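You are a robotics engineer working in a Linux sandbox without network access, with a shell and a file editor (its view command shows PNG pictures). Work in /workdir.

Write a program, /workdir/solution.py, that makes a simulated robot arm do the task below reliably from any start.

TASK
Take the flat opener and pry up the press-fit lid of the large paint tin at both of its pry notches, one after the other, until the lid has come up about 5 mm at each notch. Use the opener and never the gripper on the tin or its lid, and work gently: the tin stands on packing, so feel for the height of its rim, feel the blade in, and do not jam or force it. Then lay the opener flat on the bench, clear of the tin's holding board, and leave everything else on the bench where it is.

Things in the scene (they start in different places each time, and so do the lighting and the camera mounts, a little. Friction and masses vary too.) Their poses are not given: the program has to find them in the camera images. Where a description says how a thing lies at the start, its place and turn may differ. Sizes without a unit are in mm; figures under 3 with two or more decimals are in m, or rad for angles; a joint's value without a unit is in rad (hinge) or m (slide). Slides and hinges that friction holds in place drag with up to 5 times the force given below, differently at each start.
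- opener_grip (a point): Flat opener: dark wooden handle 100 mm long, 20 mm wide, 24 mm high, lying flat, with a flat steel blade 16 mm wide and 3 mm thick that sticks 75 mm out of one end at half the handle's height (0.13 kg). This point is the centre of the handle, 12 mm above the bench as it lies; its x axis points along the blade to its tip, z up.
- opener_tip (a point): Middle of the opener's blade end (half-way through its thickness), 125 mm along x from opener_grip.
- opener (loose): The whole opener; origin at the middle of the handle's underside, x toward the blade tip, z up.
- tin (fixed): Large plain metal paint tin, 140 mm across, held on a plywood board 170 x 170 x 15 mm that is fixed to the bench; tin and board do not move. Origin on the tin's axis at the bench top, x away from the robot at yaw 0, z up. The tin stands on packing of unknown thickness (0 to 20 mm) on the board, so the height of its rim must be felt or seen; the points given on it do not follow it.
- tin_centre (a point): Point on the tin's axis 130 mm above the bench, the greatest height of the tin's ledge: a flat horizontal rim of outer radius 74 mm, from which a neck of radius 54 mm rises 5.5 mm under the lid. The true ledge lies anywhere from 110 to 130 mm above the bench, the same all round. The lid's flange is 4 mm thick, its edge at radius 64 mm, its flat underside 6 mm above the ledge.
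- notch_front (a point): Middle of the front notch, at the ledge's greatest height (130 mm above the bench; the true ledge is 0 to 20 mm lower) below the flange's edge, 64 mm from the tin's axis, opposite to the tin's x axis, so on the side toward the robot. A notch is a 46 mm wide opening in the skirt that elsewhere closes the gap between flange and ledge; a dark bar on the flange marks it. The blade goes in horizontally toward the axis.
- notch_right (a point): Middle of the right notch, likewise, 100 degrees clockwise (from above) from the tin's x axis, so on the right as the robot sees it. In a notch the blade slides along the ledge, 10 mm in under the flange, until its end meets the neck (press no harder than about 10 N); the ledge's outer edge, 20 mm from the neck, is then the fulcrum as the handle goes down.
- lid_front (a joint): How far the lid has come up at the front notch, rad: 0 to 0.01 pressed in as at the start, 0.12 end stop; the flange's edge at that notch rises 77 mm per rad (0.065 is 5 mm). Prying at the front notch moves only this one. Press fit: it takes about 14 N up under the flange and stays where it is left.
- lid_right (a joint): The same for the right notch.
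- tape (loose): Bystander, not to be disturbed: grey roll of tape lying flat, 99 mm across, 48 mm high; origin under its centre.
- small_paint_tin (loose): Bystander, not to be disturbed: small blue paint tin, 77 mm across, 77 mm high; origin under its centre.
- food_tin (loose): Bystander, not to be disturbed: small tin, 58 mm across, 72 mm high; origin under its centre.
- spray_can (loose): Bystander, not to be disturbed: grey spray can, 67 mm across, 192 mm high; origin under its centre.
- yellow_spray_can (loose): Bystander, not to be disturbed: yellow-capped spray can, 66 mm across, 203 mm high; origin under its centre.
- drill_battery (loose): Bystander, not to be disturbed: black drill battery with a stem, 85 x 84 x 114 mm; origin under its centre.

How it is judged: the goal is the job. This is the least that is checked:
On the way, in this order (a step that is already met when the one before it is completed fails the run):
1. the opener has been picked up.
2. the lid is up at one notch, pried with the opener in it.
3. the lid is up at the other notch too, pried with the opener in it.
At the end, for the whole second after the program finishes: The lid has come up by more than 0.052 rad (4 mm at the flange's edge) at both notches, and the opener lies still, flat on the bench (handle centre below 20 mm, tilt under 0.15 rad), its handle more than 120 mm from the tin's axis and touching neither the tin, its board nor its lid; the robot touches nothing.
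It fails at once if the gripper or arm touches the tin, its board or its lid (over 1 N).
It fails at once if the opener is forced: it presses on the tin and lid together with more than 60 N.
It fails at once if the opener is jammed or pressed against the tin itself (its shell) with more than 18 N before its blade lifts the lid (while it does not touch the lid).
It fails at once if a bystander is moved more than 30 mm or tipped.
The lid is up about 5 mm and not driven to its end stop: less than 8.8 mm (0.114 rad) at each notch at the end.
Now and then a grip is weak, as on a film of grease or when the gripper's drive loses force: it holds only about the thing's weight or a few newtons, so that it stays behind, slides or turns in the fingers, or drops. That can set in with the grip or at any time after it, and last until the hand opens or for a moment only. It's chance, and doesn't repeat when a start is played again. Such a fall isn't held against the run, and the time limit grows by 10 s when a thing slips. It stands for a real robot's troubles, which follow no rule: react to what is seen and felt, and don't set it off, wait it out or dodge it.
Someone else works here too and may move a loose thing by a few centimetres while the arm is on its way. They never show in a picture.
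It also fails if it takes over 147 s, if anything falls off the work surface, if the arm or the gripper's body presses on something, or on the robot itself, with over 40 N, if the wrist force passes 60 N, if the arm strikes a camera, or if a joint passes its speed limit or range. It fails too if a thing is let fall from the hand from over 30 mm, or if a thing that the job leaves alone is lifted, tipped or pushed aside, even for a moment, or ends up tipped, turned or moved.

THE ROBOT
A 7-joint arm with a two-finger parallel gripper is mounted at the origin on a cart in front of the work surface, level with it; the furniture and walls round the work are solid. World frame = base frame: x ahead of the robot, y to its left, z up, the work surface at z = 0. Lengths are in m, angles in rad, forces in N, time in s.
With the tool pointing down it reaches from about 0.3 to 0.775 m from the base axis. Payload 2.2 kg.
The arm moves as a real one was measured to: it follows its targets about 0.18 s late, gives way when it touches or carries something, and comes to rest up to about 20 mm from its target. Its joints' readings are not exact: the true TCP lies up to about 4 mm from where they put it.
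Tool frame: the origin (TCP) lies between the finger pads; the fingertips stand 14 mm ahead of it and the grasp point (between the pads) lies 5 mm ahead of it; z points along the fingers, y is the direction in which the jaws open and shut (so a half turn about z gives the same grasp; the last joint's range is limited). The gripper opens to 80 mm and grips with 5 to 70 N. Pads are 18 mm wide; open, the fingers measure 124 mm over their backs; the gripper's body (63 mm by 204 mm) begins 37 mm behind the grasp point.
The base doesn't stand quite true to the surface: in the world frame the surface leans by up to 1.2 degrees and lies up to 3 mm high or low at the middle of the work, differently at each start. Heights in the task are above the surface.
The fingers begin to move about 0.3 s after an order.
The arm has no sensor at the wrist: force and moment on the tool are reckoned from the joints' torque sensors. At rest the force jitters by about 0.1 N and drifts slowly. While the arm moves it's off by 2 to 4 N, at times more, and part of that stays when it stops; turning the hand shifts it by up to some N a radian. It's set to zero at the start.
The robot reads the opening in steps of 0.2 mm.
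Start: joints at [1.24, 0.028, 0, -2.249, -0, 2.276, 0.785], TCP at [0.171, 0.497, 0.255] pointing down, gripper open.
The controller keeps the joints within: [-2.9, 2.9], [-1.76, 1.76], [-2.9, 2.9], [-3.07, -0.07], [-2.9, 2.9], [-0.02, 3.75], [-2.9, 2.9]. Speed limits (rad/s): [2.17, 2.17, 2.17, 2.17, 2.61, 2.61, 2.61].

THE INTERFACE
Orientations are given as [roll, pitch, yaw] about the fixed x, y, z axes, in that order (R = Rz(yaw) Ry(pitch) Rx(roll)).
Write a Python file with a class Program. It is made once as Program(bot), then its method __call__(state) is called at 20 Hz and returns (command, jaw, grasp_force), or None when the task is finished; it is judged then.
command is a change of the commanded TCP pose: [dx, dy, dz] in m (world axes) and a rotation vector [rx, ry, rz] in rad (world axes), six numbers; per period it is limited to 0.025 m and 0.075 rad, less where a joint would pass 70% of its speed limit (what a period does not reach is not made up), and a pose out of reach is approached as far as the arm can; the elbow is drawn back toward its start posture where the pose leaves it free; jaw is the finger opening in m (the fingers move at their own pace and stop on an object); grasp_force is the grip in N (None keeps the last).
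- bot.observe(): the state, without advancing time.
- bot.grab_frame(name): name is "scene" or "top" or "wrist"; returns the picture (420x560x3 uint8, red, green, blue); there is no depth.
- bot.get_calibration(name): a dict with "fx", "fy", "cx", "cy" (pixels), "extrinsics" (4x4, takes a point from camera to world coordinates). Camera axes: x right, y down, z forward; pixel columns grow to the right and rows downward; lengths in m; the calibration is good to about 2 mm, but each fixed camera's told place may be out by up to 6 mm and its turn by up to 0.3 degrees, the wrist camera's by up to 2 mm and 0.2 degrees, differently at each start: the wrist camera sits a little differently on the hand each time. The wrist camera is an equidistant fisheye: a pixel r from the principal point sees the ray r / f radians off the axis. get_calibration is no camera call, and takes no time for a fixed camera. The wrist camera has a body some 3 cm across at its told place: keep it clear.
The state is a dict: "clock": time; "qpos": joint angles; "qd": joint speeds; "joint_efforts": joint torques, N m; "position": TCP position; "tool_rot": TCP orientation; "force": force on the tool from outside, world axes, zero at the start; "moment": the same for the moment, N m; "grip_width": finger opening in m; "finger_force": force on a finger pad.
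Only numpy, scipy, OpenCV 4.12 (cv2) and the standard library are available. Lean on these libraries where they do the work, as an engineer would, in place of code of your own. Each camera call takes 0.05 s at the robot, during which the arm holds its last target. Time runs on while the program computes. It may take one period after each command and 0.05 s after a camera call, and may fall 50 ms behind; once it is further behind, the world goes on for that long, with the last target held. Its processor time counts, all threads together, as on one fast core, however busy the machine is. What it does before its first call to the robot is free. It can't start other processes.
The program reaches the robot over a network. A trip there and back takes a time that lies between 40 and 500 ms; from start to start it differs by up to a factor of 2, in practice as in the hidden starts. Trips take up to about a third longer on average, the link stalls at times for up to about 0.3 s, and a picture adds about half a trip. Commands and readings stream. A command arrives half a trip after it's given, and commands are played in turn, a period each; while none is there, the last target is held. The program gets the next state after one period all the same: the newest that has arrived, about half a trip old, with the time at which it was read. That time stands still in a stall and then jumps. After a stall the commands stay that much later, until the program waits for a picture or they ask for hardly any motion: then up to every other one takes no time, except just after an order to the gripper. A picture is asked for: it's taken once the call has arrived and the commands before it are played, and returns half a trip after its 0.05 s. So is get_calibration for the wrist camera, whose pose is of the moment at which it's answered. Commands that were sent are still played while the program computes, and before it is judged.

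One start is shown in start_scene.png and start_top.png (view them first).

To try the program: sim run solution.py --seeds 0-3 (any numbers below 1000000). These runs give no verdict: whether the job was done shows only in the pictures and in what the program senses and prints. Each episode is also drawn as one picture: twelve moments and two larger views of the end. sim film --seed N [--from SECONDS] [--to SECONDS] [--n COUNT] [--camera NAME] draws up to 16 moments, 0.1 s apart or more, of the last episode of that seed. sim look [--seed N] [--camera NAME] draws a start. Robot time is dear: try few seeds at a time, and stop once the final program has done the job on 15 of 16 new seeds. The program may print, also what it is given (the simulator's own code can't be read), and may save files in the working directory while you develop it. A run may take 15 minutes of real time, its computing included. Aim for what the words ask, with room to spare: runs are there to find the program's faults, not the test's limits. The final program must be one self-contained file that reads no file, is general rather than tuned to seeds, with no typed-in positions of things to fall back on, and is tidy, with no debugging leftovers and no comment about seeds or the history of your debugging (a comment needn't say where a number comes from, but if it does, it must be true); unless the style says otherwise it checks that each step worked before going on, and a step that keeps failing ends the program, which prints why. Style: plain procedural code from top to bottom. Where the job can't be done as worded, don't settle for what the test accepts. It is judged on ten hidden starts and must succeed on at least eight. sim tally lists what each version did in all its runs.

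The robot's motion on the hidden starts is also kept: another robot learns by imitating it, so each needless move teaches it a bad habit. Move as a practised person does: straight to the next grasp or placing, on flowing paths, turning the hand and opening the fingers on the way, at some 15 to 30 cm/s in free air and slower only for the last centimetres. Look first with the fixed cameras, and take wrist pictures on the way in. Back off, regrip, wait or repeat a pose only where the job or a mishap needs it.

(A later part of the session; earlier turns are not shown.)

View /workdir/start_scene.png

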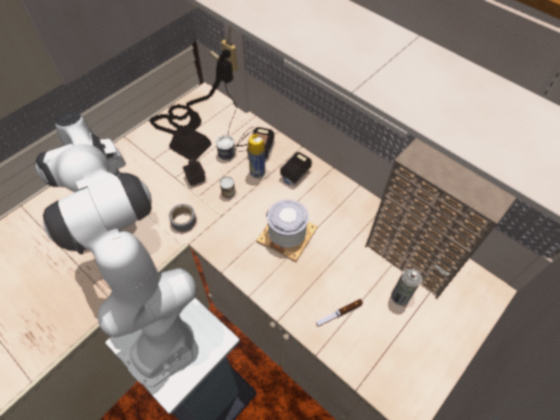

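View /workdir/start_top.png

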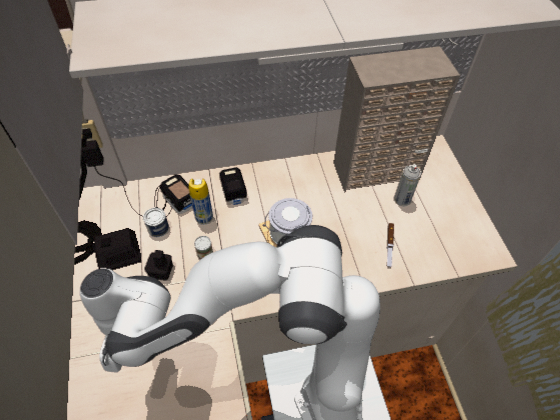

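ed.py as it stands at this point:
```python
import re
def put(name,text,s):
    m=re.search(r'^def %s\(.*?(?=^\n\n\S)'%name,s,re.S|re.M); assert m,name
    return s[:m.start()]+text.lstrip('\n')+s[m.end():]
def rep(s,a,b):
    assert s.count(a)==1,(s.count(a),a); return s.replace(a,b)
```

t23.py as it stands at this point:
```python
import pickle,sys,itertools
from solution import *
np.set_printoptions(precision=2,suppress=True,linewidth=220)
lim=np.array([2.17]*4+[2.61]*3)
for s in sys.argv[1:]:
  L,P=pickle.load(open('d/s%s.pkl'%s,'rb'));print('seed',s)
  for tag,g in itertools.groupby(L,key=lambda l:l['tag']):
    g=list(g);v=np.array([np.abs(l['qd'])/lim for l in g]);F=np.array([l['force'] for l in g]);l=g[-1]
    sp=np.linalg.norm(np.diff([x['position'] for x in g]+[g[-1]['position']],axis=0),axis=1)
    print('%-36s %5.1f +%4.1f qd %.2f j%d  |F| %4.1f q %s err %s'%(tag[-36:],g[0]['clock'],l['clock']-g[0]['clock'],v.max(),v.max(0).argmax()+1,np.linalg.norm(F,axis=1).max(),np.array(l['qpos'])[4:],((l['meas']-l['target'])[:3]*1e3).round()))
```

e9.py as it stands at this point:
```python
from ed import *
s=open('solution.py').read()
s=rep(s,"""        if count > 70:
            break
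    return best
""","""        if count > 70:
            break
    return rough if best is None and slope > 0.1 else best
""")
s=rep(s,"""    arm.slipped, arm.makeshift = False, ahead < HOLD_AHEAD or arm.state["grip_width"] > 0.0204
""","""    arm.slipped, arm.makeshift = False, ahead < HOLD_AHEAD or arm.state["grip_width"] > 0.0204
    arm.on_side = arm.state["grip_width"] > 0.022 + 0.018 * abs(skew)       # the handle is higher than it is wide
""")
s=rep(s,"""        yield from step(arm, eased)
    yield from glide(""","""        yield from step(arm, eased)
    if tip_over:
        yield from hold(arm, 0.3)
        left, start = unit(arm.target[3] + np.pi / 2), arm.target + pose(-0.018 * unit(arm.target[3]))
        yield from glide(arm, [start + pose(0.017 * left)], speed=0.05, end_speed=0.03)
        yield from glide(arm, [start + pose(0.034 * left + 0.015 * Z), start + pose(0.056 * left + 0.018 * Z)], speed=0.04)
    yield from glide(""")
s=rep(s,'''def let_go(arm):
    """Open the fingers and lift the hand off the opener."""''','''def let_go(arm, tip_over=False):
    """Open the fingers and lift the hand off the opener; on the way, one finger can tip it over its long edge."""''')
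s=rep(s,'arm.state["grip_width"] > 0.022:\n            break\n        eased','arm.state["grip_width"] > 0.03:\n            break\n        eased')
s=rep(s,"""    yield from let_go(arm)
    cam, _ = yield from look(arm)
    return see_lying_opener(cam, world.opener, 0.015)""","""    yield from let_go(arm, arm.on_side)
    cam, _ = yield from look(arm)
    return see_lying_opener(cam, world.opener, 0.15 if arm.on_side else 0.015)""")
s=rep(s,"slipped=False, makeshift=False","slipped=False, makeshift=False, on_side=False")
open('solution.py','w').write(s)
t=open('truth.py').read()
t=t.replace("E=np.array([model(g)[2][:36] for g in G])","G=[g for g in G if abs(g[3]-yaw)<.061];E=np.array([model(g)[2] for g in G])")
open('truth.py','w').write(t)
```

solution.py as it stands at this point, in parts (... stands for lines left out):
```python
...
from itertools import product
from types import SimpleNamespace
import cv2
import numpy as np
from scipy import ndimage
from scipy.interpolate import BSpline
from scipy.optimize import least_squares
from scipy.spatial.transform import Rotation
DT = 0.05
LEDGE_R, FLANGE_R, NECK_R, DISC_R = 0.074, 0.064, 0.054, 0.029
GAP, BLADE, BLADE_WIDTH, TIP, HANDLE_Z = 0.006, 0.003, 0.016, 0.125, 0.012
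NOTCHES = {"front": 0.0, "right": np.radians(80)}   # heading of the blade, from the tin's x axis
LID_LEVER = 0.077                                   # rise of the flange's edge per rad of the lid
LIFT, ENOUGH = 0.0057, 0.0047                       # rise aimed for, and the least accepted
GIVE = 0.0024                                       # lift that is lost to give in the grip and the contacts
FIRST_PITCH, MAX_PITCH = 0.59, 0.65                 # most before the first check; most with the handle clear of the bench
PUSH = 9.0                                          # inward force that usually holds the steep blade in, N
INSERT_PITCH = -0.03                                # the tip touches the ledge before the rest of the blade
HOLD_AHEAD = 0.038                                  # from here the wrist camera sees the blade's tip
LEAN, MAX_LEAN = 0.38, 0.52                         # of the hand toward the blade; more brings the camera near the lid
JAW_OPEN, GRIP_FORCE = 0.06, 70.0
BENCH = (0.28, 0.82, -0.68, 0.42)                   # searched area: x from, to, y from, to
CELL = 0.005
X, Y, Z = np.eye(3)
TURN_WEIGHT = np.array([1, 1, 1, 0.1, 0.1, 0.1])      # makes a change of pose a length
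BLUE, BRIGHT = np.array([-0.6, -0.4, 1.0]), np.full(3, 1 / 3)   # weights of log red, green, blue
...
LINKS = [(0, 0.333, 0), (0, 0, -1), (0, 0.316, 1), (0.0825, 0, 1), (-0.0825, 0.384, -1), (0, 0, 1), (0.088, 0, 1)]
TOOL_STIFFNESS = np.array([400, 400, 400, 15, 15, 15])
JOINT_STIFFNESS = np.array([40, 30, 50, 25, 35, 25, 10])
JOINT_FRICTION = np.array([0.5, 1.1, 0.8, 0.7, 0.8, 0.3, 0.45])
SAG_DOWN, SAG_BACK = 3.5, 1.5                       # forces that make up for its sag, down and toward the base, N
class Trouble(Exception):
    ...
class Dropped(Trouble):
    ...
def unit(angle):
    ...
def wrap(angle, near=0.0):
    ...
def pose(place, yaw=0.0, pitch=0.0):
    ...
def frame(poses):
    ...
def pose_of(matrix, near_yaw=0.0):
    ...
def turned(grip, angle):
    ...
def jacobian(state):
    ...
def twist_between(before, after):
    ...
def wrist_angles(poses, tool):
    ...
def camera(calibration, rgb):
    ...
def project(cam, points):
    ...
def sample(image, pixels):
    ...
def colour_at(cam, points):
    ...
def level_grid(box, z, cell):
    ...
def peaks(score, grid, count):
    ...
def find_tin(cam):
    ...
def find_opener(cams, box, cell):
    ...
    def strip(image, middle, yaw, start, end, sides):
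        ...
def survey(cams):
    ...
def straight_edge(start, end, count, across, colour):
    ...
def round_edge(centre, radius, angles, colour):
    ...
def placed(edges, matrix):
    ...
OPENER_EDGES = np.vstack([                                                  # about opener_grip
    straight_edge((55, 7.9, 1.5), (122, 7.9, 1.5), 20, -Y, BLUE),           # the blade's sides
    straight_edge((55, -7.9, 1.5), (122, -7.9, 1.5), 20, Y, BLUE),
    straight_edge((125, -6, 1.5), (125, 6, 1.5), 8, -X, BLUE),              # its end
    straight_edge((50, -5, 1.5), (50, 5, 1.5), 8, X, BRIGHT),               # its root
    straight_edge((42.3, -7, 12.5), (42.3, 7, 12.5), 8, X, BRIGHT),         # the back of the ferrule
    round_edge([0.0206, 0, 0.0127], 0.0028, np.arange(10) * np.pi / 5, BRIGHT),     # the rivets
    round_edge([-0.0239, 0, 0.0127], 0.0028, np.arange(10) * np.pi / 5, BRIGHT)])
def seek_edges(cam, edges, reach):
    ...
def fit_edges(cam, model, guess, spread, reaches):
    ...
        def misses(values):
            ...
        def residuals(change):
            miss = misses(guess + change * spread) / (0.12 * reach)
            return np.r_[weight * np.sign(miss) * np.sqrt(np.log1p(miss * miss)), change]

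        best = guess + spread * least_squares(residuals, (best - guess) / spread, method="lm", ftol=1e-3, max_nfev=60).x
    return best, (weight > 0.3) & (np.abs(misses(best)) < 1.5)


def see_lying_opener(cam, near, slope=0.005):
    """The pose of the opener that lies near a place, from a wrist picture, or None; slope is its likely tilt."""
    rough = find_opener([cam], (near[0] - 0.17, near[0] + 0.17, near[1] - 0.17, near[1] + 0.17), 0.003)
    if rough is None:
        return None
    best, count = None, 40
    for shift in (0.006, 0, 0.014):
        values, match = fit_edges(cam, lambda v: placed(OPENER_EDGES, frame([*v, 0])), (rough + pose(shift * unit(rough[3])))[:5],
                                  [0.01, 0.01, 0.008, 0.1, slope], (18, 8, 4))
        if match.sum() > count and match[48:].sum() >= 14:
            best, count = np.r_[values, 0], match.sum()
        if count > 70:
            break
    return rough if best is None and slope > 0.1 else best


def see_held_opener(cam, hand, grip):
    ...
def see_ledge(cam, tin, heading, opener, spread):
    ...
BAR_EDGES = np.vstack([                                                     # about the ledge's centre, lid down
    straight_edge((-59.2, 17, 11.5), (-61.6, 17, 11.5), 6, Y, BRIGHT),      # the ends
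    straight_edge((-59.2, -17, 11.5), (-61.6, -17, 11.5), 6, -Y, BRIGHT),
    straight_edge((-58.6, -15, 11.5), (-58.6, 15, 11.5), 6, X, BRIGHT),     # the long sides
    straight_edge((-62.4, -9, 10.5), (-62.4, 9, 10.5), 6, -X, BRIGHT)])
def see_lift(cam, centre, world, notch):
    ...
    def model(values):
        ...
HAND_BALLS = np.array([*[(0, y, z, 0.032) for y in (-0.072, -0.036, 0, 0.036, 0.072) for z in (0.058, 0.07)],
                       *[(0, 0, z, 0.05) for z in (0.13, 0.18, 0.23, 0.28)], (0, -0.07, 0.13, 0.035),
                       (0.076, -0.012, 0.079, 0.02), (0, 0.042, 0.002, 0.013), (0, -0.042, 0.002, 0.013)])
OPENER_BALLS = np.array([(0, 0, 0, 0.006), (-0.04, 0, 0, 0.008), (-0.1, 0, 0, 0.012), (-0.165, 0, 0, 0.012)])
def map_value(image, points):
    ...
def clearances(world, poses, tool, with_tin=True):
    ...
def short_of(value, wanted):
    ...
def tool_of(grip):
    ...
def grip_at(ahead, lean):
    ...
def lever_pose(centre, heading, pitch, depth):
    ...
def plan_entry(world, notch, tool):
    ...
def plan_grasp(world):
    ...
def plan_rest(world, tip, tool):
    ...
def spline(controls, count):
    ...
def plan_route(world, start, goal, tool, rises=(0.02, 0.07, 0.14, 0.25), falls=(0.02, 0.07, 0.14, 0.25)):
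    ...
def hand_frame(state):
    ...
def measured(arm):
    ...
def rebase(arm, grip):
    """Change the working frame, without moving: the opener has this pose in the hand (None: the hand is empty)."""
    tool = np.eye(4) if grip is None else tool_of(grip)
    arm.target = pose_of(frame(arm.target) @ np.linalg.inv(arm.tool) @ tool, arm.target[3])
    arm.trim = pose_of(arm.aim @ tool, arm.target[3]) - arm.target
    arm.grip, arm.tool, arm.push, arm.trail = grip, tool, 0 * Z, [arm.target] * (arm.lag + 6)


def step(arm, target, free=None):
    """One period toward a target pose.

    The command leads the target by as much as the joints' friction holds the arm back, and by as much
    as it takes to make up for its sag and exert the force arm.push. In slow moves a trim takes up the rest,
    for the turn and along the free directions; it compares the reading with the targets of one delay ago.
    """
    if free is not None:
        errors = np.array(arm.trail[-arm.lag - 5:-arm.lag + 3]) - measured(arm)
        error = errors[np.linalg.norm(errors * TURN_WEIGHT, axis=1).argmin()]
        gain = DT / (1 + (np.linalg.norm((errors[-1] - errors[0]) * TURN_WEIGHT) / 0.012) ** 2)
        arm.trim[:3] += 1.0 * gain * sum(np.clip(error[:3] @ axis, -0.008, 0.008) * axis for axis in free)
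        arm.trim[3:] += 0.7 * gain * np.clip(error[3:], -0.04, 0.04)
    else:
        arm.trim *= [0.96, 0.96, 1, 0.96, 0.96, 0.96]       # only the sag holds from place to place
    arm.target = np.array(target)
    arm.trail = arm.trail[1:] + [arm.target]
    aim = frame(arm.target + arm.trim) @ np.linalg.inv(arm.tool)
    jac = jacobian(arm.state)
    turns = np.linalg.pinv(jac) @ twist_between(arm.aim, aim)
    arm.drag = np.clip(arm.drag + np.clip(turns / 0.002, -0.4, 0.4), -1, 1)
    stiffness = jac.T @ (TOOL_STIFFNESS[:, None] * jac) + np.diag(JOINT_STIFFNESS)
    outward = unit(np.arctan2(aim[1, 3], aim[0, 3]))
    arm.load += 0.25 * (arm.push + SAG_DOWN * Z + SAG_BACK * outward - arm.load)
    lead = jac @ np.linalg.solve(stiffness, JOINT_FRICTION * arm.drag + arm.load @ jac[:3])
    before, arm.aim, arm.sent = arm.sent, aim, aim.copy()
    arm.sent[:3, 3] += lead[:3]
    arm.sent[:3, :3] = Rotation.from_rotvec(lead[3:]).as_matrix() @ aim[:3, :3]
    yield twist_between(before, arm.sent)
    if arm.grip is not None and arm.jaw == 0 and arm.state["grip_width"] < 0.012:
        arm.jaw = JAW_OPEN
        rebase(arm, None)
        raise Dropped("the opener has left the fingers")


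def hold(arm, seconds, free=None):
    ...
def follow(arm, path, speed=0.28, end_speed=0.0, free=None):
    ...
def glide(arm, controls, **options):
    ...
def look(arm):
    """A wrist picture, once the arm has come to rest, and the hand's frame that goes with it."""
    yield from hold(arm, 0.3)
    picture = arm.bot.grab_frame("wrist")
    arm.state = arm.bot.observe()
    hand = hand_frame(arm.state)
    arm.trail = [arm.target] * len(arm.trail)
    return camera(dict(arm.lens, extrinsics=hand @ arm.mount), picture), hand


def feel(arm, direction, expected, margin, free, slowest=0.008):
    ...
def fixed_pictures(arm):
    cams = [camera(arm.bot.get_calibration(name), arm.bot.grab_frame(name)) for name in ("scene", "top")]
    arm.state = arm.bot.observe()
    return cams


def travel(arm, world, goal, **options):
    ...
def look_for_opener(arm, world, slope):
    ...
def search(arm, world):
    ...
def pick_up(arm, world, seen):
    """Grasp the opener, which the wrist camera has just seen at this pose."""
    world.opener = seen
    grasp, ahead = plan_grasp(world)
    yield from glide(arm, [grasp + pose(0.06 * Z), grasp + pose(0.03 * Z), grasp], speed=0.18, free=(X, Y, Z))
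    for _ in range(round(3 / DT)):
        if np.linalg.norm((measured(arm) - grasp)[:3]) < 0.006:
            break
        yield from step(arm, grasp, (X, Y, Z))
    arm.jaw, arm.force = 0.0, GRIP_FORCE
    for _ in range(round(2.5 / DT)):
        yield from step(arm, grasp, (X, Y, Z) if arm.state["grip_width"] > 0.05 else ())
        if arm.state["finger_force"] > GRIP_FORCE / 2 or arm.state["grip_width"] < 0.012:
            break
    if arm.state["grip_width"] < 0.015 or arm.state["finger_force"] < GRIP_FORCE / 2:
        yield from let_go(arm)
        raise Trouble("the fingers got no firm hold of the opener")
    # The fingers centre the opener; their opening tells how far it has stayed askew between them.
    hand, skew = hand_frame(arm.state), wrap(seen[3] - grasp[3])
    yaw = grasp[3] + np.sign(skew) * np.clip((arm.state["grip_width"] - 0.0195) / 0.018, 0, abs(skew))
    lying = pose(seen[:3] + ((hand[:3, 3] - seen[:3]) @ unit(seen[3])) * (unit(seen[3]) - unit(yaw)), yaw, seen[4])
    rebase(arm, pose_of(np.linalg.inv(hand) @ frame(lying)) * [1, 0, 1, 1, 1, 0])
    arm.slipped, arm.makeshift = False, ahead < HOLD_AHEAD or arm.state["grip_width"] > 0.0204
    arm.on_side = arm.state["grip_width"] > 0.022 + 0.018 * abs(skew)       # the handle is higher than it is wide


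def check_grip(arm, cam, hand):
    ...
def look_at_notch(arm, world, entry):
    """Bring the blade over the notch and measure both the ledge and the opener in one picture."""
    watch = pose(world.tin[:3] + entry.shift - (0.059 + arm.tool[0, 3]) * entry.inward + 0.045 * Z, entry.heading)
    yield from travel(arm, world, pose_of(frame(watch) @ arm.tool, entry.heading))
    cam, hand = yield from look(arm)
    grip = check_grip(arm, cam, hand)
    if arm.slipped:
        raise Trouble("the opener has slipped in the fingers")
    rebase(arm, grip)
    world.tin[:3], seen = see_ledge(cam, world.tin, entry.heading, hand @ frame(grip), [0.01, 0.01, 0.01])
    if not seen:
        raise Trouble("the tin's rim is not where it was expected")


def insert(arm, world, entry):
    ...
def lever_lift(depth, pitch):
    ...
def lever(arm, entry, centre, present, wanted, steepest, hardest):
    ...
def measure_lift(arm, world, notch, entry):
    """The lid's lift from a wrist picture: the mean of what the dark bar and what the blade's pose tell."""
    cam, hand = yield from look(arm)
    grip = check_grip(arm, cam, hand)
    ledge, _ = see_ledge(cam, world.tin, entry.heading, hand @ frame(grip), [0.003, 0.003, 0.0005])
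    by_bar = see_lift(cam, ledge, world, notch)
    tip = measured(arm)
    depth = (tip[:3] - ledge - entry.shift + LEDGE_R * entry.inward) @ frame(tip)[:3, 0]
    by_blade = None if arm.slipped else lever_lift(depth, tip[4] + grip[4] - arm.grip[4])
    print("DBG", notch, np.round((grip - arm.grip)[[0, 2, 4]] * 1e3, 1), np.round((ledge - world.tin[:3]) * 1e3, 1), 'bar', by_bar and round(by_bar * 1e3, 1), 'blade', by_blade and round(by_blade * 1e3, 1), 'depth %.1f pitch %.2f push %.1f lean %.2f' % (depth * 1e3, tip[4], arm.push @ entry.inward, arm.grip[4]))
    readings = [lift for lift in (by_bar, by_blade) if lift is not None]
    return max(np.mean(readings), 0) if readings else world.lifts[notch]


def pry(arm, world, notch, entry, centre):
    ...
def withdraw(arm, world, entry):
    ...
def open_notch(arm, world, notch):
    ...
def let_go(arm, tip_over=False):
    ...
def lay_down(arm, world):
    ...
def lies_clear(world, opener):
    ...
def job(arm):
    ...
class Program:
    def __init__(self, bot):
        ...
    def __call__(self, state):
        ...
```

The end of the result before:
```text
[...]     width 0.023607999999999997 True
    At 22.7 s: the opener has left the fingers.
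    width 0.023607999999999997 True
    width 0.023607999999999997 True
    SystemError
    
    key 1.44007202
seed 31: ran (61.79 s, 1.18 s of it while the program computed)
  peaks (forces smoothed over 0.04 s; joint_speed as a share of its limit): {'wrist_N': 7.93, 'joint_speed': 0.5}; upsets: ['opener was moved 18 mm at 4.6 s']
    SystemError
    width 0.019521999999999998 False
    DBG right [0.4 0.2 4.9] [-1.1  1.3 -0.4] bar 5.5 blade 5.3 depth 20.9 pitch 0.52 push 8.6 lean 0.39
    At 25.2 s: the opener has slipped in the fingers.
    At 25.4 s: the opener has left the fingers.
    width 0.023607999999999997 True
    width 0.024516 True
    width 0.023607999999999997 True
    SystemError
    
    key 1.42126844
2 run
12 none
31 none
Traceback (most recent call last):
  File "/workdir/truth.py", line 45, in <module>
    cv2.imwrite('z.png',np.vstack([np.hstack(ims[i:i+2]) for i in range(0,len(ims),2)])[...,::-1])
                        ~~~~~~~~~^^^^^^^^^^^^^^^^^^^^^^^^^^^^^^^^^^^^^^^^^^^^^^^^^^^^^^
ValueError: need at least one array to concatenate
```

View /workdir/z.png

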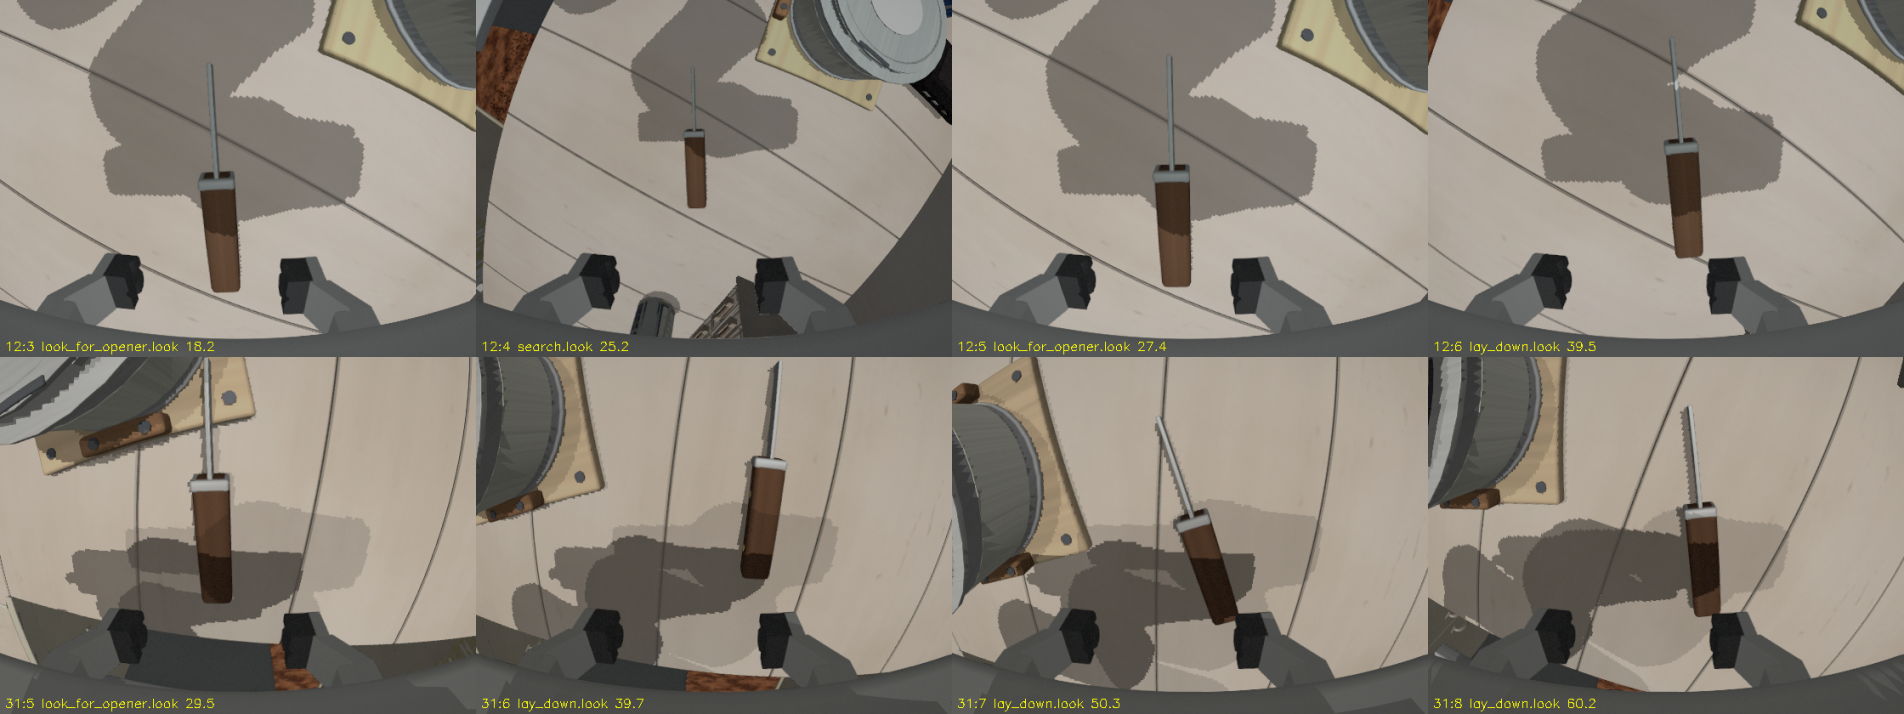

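```bash
cd /workdir && cp keep1.py solution.py && cat > e10.py <<'E'
from ed import *
s=open('solution.py').read()
s=rep(s,"""        if count > 70:
            break
    return best
""","""        if count > 70:
            break
    return rough if best is None and slope > 0.1 else best
""")
s=rep(s,'''    """The pose of the opener that lies near a place, from a wrist picture, or None; slope is its likely tilt."""''','''    """The pose of the opener that lies near a place, from a wrist picture, or None.

    The slope is its likely tilt. For a fallen opener, which may lie any way, a rough pose has to do.
    """''')
s=rep(s,"def see_lying_opener(cam, near, slope=0.005):","def see_lying_opener(cam, near, slope):")
s=rep(s,"""    arm.slipped, arm.makeshift = False, ahead < HOLD_AHEAD or arm.state["grip_width"] > 0.0204
""","""    arm.slipped, arm.makeshift = False, ahead < HOLD_AHEAD or arm.state["grip_width"] > 0.0204
    if arm.state["grip_width"] > 0.023 + 0.018 * abs(skew):     # the handle is higher than it is wide
        yield from let_go(arm)
        raise Trouble("the opener lies on its side, and the hand cannot turn it flat")
""")
s=rep(s,'arm.state["grip_width"] > 0.022:\n            break\n        eased','arm.state["grip_width"] > 0.026:\n            break\n        eased')
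s=rep(s,"""    cam, hand = yield from look(arm)
    grip = check_grip(arm, cam, hand)
    if arm.slipped:
        raise Trouble("the opener has slipped in the fingers")
    rebase""","""    cam, hand = yield from look(arm)
    grip = check_grip(arm, cam, hand)
    if arm.slipped:
        raise Trouble("the opener has slipped in the fingers")
    rebase""")
s=rep(s,"""    if arm.grip is not None and arm.jaw == 0 and arm.state["grip_width"] < 0.012:
        arm.jaw = JAW_OPEN
        rebase(arm, None)
        raise Dropped("the opener has left the fingers")
""","""    check_held(arm)
""")
s=rep(s,"def step(arm, target, free=None):",'''def check_held(arm):
    if arm.grip is not None and arm.state["grip_width"] < 0.012:
        arm.jaw = JAW_OPEN
        rebase(arm, None)
        raise Dropped("the opener has left the fingers")


def step(arm, target, free=None):''')
s=rep(s,"""    arm.state = arm.bot.observe()
    hand = hand_frame(arm.state)
""","""    arm.state = arm.bot.observe()
    check_held(arm)
    hand = hand_frame(arm.state)
""")
open('solution.py','w').write(s)
E
python3 e10.py; awk 'length>120{print FILENAME":"FNR": "length}' solution.py; sed -n '1,50p' solution.py; sed -n '/^def let_go/,$p' solution.py
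```

```bash
cd /workdir && awk 'length>120{print FNR": "$0}' solution.py; python3 t23.py 3 | head -32
```

```text
solution.py:25: 122
solution.py:343: 130
solution.py:371: 124
solution.py:475: 121
solution.py:492: 121
solution.py:513: 123
solution.py:519: 124
solution.py:540: 124
solution.py:782: 123
solution.py:817: 313
solution.py:921: 122
"""Pry up the lid of the paint tin at both notches with the flat opener, then lay the opener down.

A pose is [x, y, z, yaw, pitch, roll] of a frame with x ahead and z up; pitch is positive nose up.
The hand's frame sits at the TCP, with x toward the wrist camera and z up, away from the fingers.
Moves are given for the working frame: the hand's while it is empty, else that of the blade's tip.
Routines that move the arm are generators, which yield one command per period.
"""
from itertools import product
from types import SimpleNamespace

import cv2
import numpy as np
from scipy import ndimage
from scipy.interpolate import BSpline
from scipy.optimize import least_squares
from scipy.spatial.transform import Rotation

DT = 0.05
LEDGE_R, FLANGE_R, NECK_R, DISC_R = 0.074, 0.064, 0.054, 0.029
GAP, BLADE, BLADE_WIDTH, TIP, HANDLE_Z = 0.006, 0.003, 0.016, 0.125, 0.012
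NOTCHES = {"front": 0.0, "right": np.radians(80)}   # heading of the blade, from the tin's x axis
LID_LEVER = 0.077                                   # rise of the flange's edge per rad of the lid
LIFT, ENOUGH = 0.0057, 0.0047                       # rise aimed for, and the least accepted
GIVE = 0.0024                                       # lift that is lost to give in the grip and the contacts
FIRST_PITCH, MAX_PITCH = 0.59, 0.65                 # most before the first check; most with the handle clear of the bench
PUSH = 9.0                                          # inward force that usually holds the steep blade in, N
INSERT_PITCH = -0.03                                # the tip touches the ledge before the rest of the blade
HOLD_AHEAD = 0.038                                  # from here the wrist camera sees the blade's tip
LEAN, MAX_LEAN = 0.38, 0.52                         # of the hand toward the blade; more brings the camera near the lid
JAW_OPEN, GRIP_FORCE = 0.06, 70.0
BENCH = (0.28, 0.82, -0.68, 0.42)                   # searched area: x from, to, y from, to
CELL = 0.005
X, Y, Z = np.eye(3)
TURN_WEIGHT = np.array([1, 1, 1, 0.1, 0.1, 0.1])      # makes a change of pose a length
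BLUE, BRIGHT = np.array([-0.6, -0.4, 1.0]), np.full(3, 1 / 3)   # weights of log red, green, blue

# The arm: links as (a, d, quarter turns of twist), and a model of its controller and friction.
LINKS = [(0, 0.333, 0), (0, 0, -1), (0, 0.316, 1), (0.0825, 0, 1), (-0.0825, 0.384, -1), (0, 0, 1), (0.088, 0, 1)]
TOOL_STIFFNESS = np.array([400, 400, 400, 15, 15, 15])
JOINT_STIFFNESS = np.array([40, 30, 50, 25, 35, 25, 10])
JOINT_FRICTION = np.array([0.5, 1.1, 0.8, 0.7, 0.8, 0.3, 0.45])
SAG_DOWN, SAG_BACK = 3.5, 1.5                       # forces that make up for its sag, down and toward the base, N


class Trouble(Exception):
    """A step did not work."""


class Dropped(Trouble):
    """The opener has left the fingers."""
def let_go(arm):
    """Open the fingers and lift the hand off the opener."""
    arm.jaw = JAW_OPEN
    rebase(arm, None)
    for _ in range(round(2 / DT)):
        if arm.state["grip_width"] > 0.026:
            break
        eased = arm.target.copy()
        eased[2] += 0.15 * (measured(arm)[2] - eased[2])
        yield from step(arm, eased)
    yield from glide(arm, [arm.target + pose(0.05 * Z), arm.target + pose(0.095 * Z, 0, -arm.target[4])])


def lay_down(arm, world):
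    """Set the opener on the bench by feel and let go; returns its pose as then seen, or None."""
    rest = plan_rest(world, arm.target, arm.tool)
    yield from travel(arm, world, rest + pose((0.065 if arm.slipped else 0.02) * Z), end_speed=0.03)
    lower = yield from feel(arm, -Z, -rest[2], 0.028, (), slowest=0.014)
    if arm.slipped and lower is not None and lower < -0.01:
        arm.force = 6.0         # one end touches first: a light grip lets the opener swing down flat
        yield from hold(arm, 0.4)
        lower = yield from feel(arm, -Z, -rest[2], 0.028, (), slowest=0.014)
    if lower is None and measured(arm)[2] > rest[2] + 0.015:
        raise Trouble("the bench was not felt")
    world.opener = pose_of(hand_frame(arm.state) @ frame(arm.grip))
    yield from let_go(arm)
    cam, _ = yield from look(arm)
    return see_lying_opener(cam, world.opener, 0.015)


def lies_clear(world, opener):
    ends = (frame(opener) @ np.array([[x, 0, 0, 1] for x in np.linspace(-0.05, TIP, 8)]).T).T[:, :3] - world.tin[:3]
    off_board = np.abs(ends @ np.array([unit(world.tin[3]), unit(world.tin[3] + np.pi / 2)]).T).max(1).min() > 0.1
    return off_board and abs(opener[4]) < 0.1 and np.linalg.norm(opener[:2] - world.tin[:2]) > 0.13


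def job(arm):
    arm.aim = arm.sent = hand_frame(arm.state)
    arm.target = arm.home = pose_of(arm.aim)
    started = arm.state["clock"]
    lens = arm.bot.get_calibration("wrist")
    arm.lens, arm.mount = dict(lens, fisheye=True), np.linalg.inv(arm.aim) @ lens["extrinsics"]
    cams = fixed_pictures(arm)
    trip = (arm.state["clock"] - started - 0.1) / 4        # three calls, and half a trip more for each picture
    arm.lag = int(np.clip(round((trip + 0.22) / DT), 5, 15))
    rebase(arm, None)
    world = survey(cams)

    todo, seen, lost, slope, failures = world.todo, None, False, 0.005, 0
    while True:
        try:
            if arm.grip is not None and todo and not (arm.slipped or arm.makeshift):
                yield from open_notch(arm, world, min(todo, key=lambda n: abs(world.tin[3] + NOTCHES[n] - arm.target[3])))
            elif arm.grip is not None:
                seen = yield from lay_down(arm, world)
            elif lost:
                yield from search(arm, world)
                lost = False
            elif seen is None:
                seen = yield from look_for_opener(arm, world, slope)
                lost = seen is None
                if lost:
                    raise Trouble("the opener is not lying where it was expected")
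            elif todo or not lies_clear(world, seen):
                if slope < 0.1:
                    world.bench_z = seen[2] - HANDLE_Z
                last_seen, seen = seen, None
                yield from pick_up(arm, world, last_seen)
            else:
                print("Done. The lid is up by", ", ".join(f"{1000 * v:.1f} mm ({n})" for n, v in world.lifts.items()))
                return
        except Trouble as trouble:
            print(f"At {arm.state['clock']:.1f} s: {trouble}.")
            failures += 1
            if failures > 4:
                print("Giving up: too many steps have failed.")
                return
            if isinstance(trouble, Dropped):
                world.opener, lost, slope = measured(arm), True, 0.15


class Program:
    def __init__(self, bot):
        self.arm = SimpleNamespace(bot=bot, state=bot.observe(), jaw=JAW_OPEN, force=GRIP_FORCE,
                                   tool=np.eye(4), drag=np.zeros(7), load=np.zeros(3), slipped=False, makeshift=False)
        self.steps = job(self.arm)

    def __call__(self, state):
        self.arm.state = state
        try:
            return next(self.steps), self.arm.jaw, self.arm.force
        except StopIteration:
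            return None
        except Trouble as trouble:
            print(f"Giving up: {trouble}.")
            return None
```

```text
25: FIRST_PITCH, MAX_PITCH = 0.59, 0.65                 # most before the first check; most with the handle clear of the bench
343:         values, match = fit_edges(cam, lambda v: placed(OPENER_EDGES, frame([*v, 0])), (rough + pose(shift * unit(rough[3])))[:5],
371:     centre, match = fit_edges(cam, lambda v: round_edge(v, LEDGE_R - 0.0003, angles, BLUE), tin[:3], spread, (45, 16, 7, 5))
475:         stages = [lever_pose(world.tin[:3] + shift, heading, *stage) for stage in ((0, 0.002), (0.3, 0.02), (0.6, 0.02))]
492:     for ahead, lean in [*product([HOLD_AHEAD], (0.05, 0.12, 0.2, 0.3, LEAN)), (0.0, 0.0), (-0.035, 0.0), (-0.035, -0.3)]:
513:     outline = [*[(x, 0, 0, 1) for x in np.linspace(0, -0.175, 6)], *[(-0.08, y, 0, 1) for y in (-0.08, -0.04, 0.04, 0.08)]]
519:             + 5 * short_of(body[..., 0].min(1) - BENCH[0], 0.05) + 5 * short_of(np.linalg.norm(middle, axis=1) - 0.3, 0.08))
540:     options = np.array([[start + pose(rise * Z), middle + pose((rise + fall) / 2 * Z + detour), goal + pose(fall * Z), goal]
782:     """Turn the blade about the ledge's edge until, by its depth and pitch, the lid's lift has gone from present to wanted.
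817:     print("DBG", notch, np.round((grip - arm.grip)[[0, 2, 4]] * 1e3, 1), np.round((ledge - world.tin[:3]) * 1e3, 1), 'bar', by_bar and round(by_bar * 1e3, 1), 'blade', by_blade and round(by_blade * 1e3, 1), 'depth %.1f pitch %.2f push %.1f lean %.2f' % (depth * 1e3, tip[4], arm.push @ entry.inward, arm.grip[4]))
921:                 yield from open_notch(arm, world, min(todo, key=lambda n: abs(world.tin[3] + NOTCHES[n] - arm.target[3])))
seed 3
look_for_opener.travel.glide           0.0 + 6.0 qd 0.43 j7  |F|  5.1 q [ 0.24  2.53 -1.48] err [-34. 100.  41.]
look_for_opener.look                   6.0 + 0.2 qd 0.34 j1  |F|  3.1 q [ 0.29  2.49 -1.63] err [-16.  36.  25.]
pick_up.glide                          6.3 + 2.8 qd 0.24 j1  |F|  3.5 q [-0.11  2.86 -1.23] err [ 2. -4. 59.]
pick_up                                9.1 + 2.0 qd 0.14 j2  |F|  2.8 q [-0.15  3.01 -1.1 ] err [-1. -1.  2.]
pen_notch.look_at_notch.travel.glide  11.2 + 1.8 qd 0.30 j6  |F|  7.4 q [-0.06  2.56 -1.22] err [ -38. -100.  -46.]
open_notch.look_at_notch.look         13.0 + 0.2 qd 0.21 j6  |F|  5.3 q [ 0.    2.44 -1.22] err [-18. -41. -10.]
open_notch.insert.glide               13.4 + 2.3 qd 0.19 j5  |F|  5.6 q [-0.15  2.43 -1.05] err [-4.  6. 35.]
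open_notch.insert.feel                15.7 + 1.7 qd 0.21 j5  |F|  4.3 q [-0.53  2.56 -0.67] err [-1.  2.  5.]
open_notch.withdraw.glide             17.4 + 0.4 qd 0.01 j2  |F|  2.4 q [-0.53  2.57 -0.67] err [ -2.   8. -14.]
pen_notch.look_at_notch.travel.glide  17.9 + 1.1 qd 0.32 j7  |F|  6.1 q [-0.43  2.54 -0.8 ] err [  3. -25. -49.]
open_notch.look_at_notch.look         19.1 + 0.3 qd 0.40 j7  |F|  5.1 q [-0.13  2.41 -1.11] err [  2. -48.  -7.]
lay_down.travel.glide                 19.4 + 2.2 qd 0.31 j5  |F|  5.1 q [-0.16  2.4  -1.1 ] err [ -1.  72. 111.]
lay_down.feel                         21.7 + 3.4 qd 0.33 j5  |F|  4.1 q [-0.45  2.78 -0.81] err [-1.  1. 13.]
lay_down.let_go                       25.2 + 0.9 qd 0.02 j5  |F|  7.4 q [-0.41  2.79 -0.81] err [1. 1. 1.]
lay_down.let_go.glide                 26.3 + 1.2 qd 0.31 j7  |F|  6.2 q [-0.26  2.65 -1.03] err [  4.   1. -46.]
lay_down.look                         27.6 + 0.2 qd 0.31 j7  |F|  5.6 q [-0.1   2.49 -1.23] err [ -2.  -3. -10.]
pick_up.glide                         27.8 + 2.3 qd 0.22 j7  |F|  5.3 q [-0.25  2.6  -1.05] err [ 1.  3. 63.]
pick_up                               30.2 + 2.1 qd 0.20 j7  |F|  3.8 q [-0.36  2.77 -0.86] err [ 1. -0. -1.]
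pen_notch.look_at_notch.travel.glide  32.3 + 1.5 qd 0.26 j7  |F|  7.4 q [-0.13  2.47 -1.15] err [ 11. -86. -47.]
open_notch.look_at_notch.look         33.8 + 0.2 qd 0.21 j6  |F|  4.9 q [-0.05  2.36 -1.16] err [  9. -31.  -4.]
open_notch.insert.glide               34.1 + 2.2 qd 0.18 j5  |F|  4.7 q [-0.21  2.42 -1.  ] err [ 3.  6. 34.]
open_notch.insert.feel                36.4 + 3.8 qd 0.21 j5  |F|  4.9 q [-0.52  2.56 -0.66] err [ 5. -8.  7.]
open_notch.pry.lever                  40.2 + 3.4 qd 0.13 j7  |F|  9.9 q [ 0.1   2.39 -1.27] err [-5. -0. -2.]
open_notch.pry.measure_lift.look      43.6 + 0.3 qd 0.03 j5  |F| 10.5 q [ 0.13  2.38 -1.29] err [-5. -0. -2.]
open_notch.withdraw.glide             44.0 + 2.3 qd 0.17 j5  |F| 12.3 q [-0.05  2.47 -1.13] err [-1. 11.  2.]
pen_notch.look_at_notch.travel.glide  46.3 + 1.9 qd 0.48 j7  |F|  6.3 q [-0.06  2.42 -0.16] err [ 32. -51.  -2.]
open_notch.look_at_notch.look         48.2 + 0.2 qd 0.48 j7  |F|  5.2 q [-0.02  2.48  0.16] err [ 14. -16.  10.]
open_notch.insert.glide               48.5 + 2.3 qd 0.31 j7  |F|  4.8 q [-0.1   2.33  0.43] err [ 1.  6. 33.]
open_notch.insert.feel                50.8 + 3.4 qd 0.18 j6  |F|  5.9 q [-0.17  2.11  0.51] err [-3. -5.  6.]
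open_notch.pry.lever                  54.3 + 2.7 qd 0.15 j6  |F|  8.7 q [0.06 2.74 0.29] err [ 4. -1. -1.]
open_notch.pry.measure_lift.look      57.0 + 0.3 qd 0.09 j6  |F|  9.1 q [0.1  2.8  0.25] err [ 3. -1.  0.]
```

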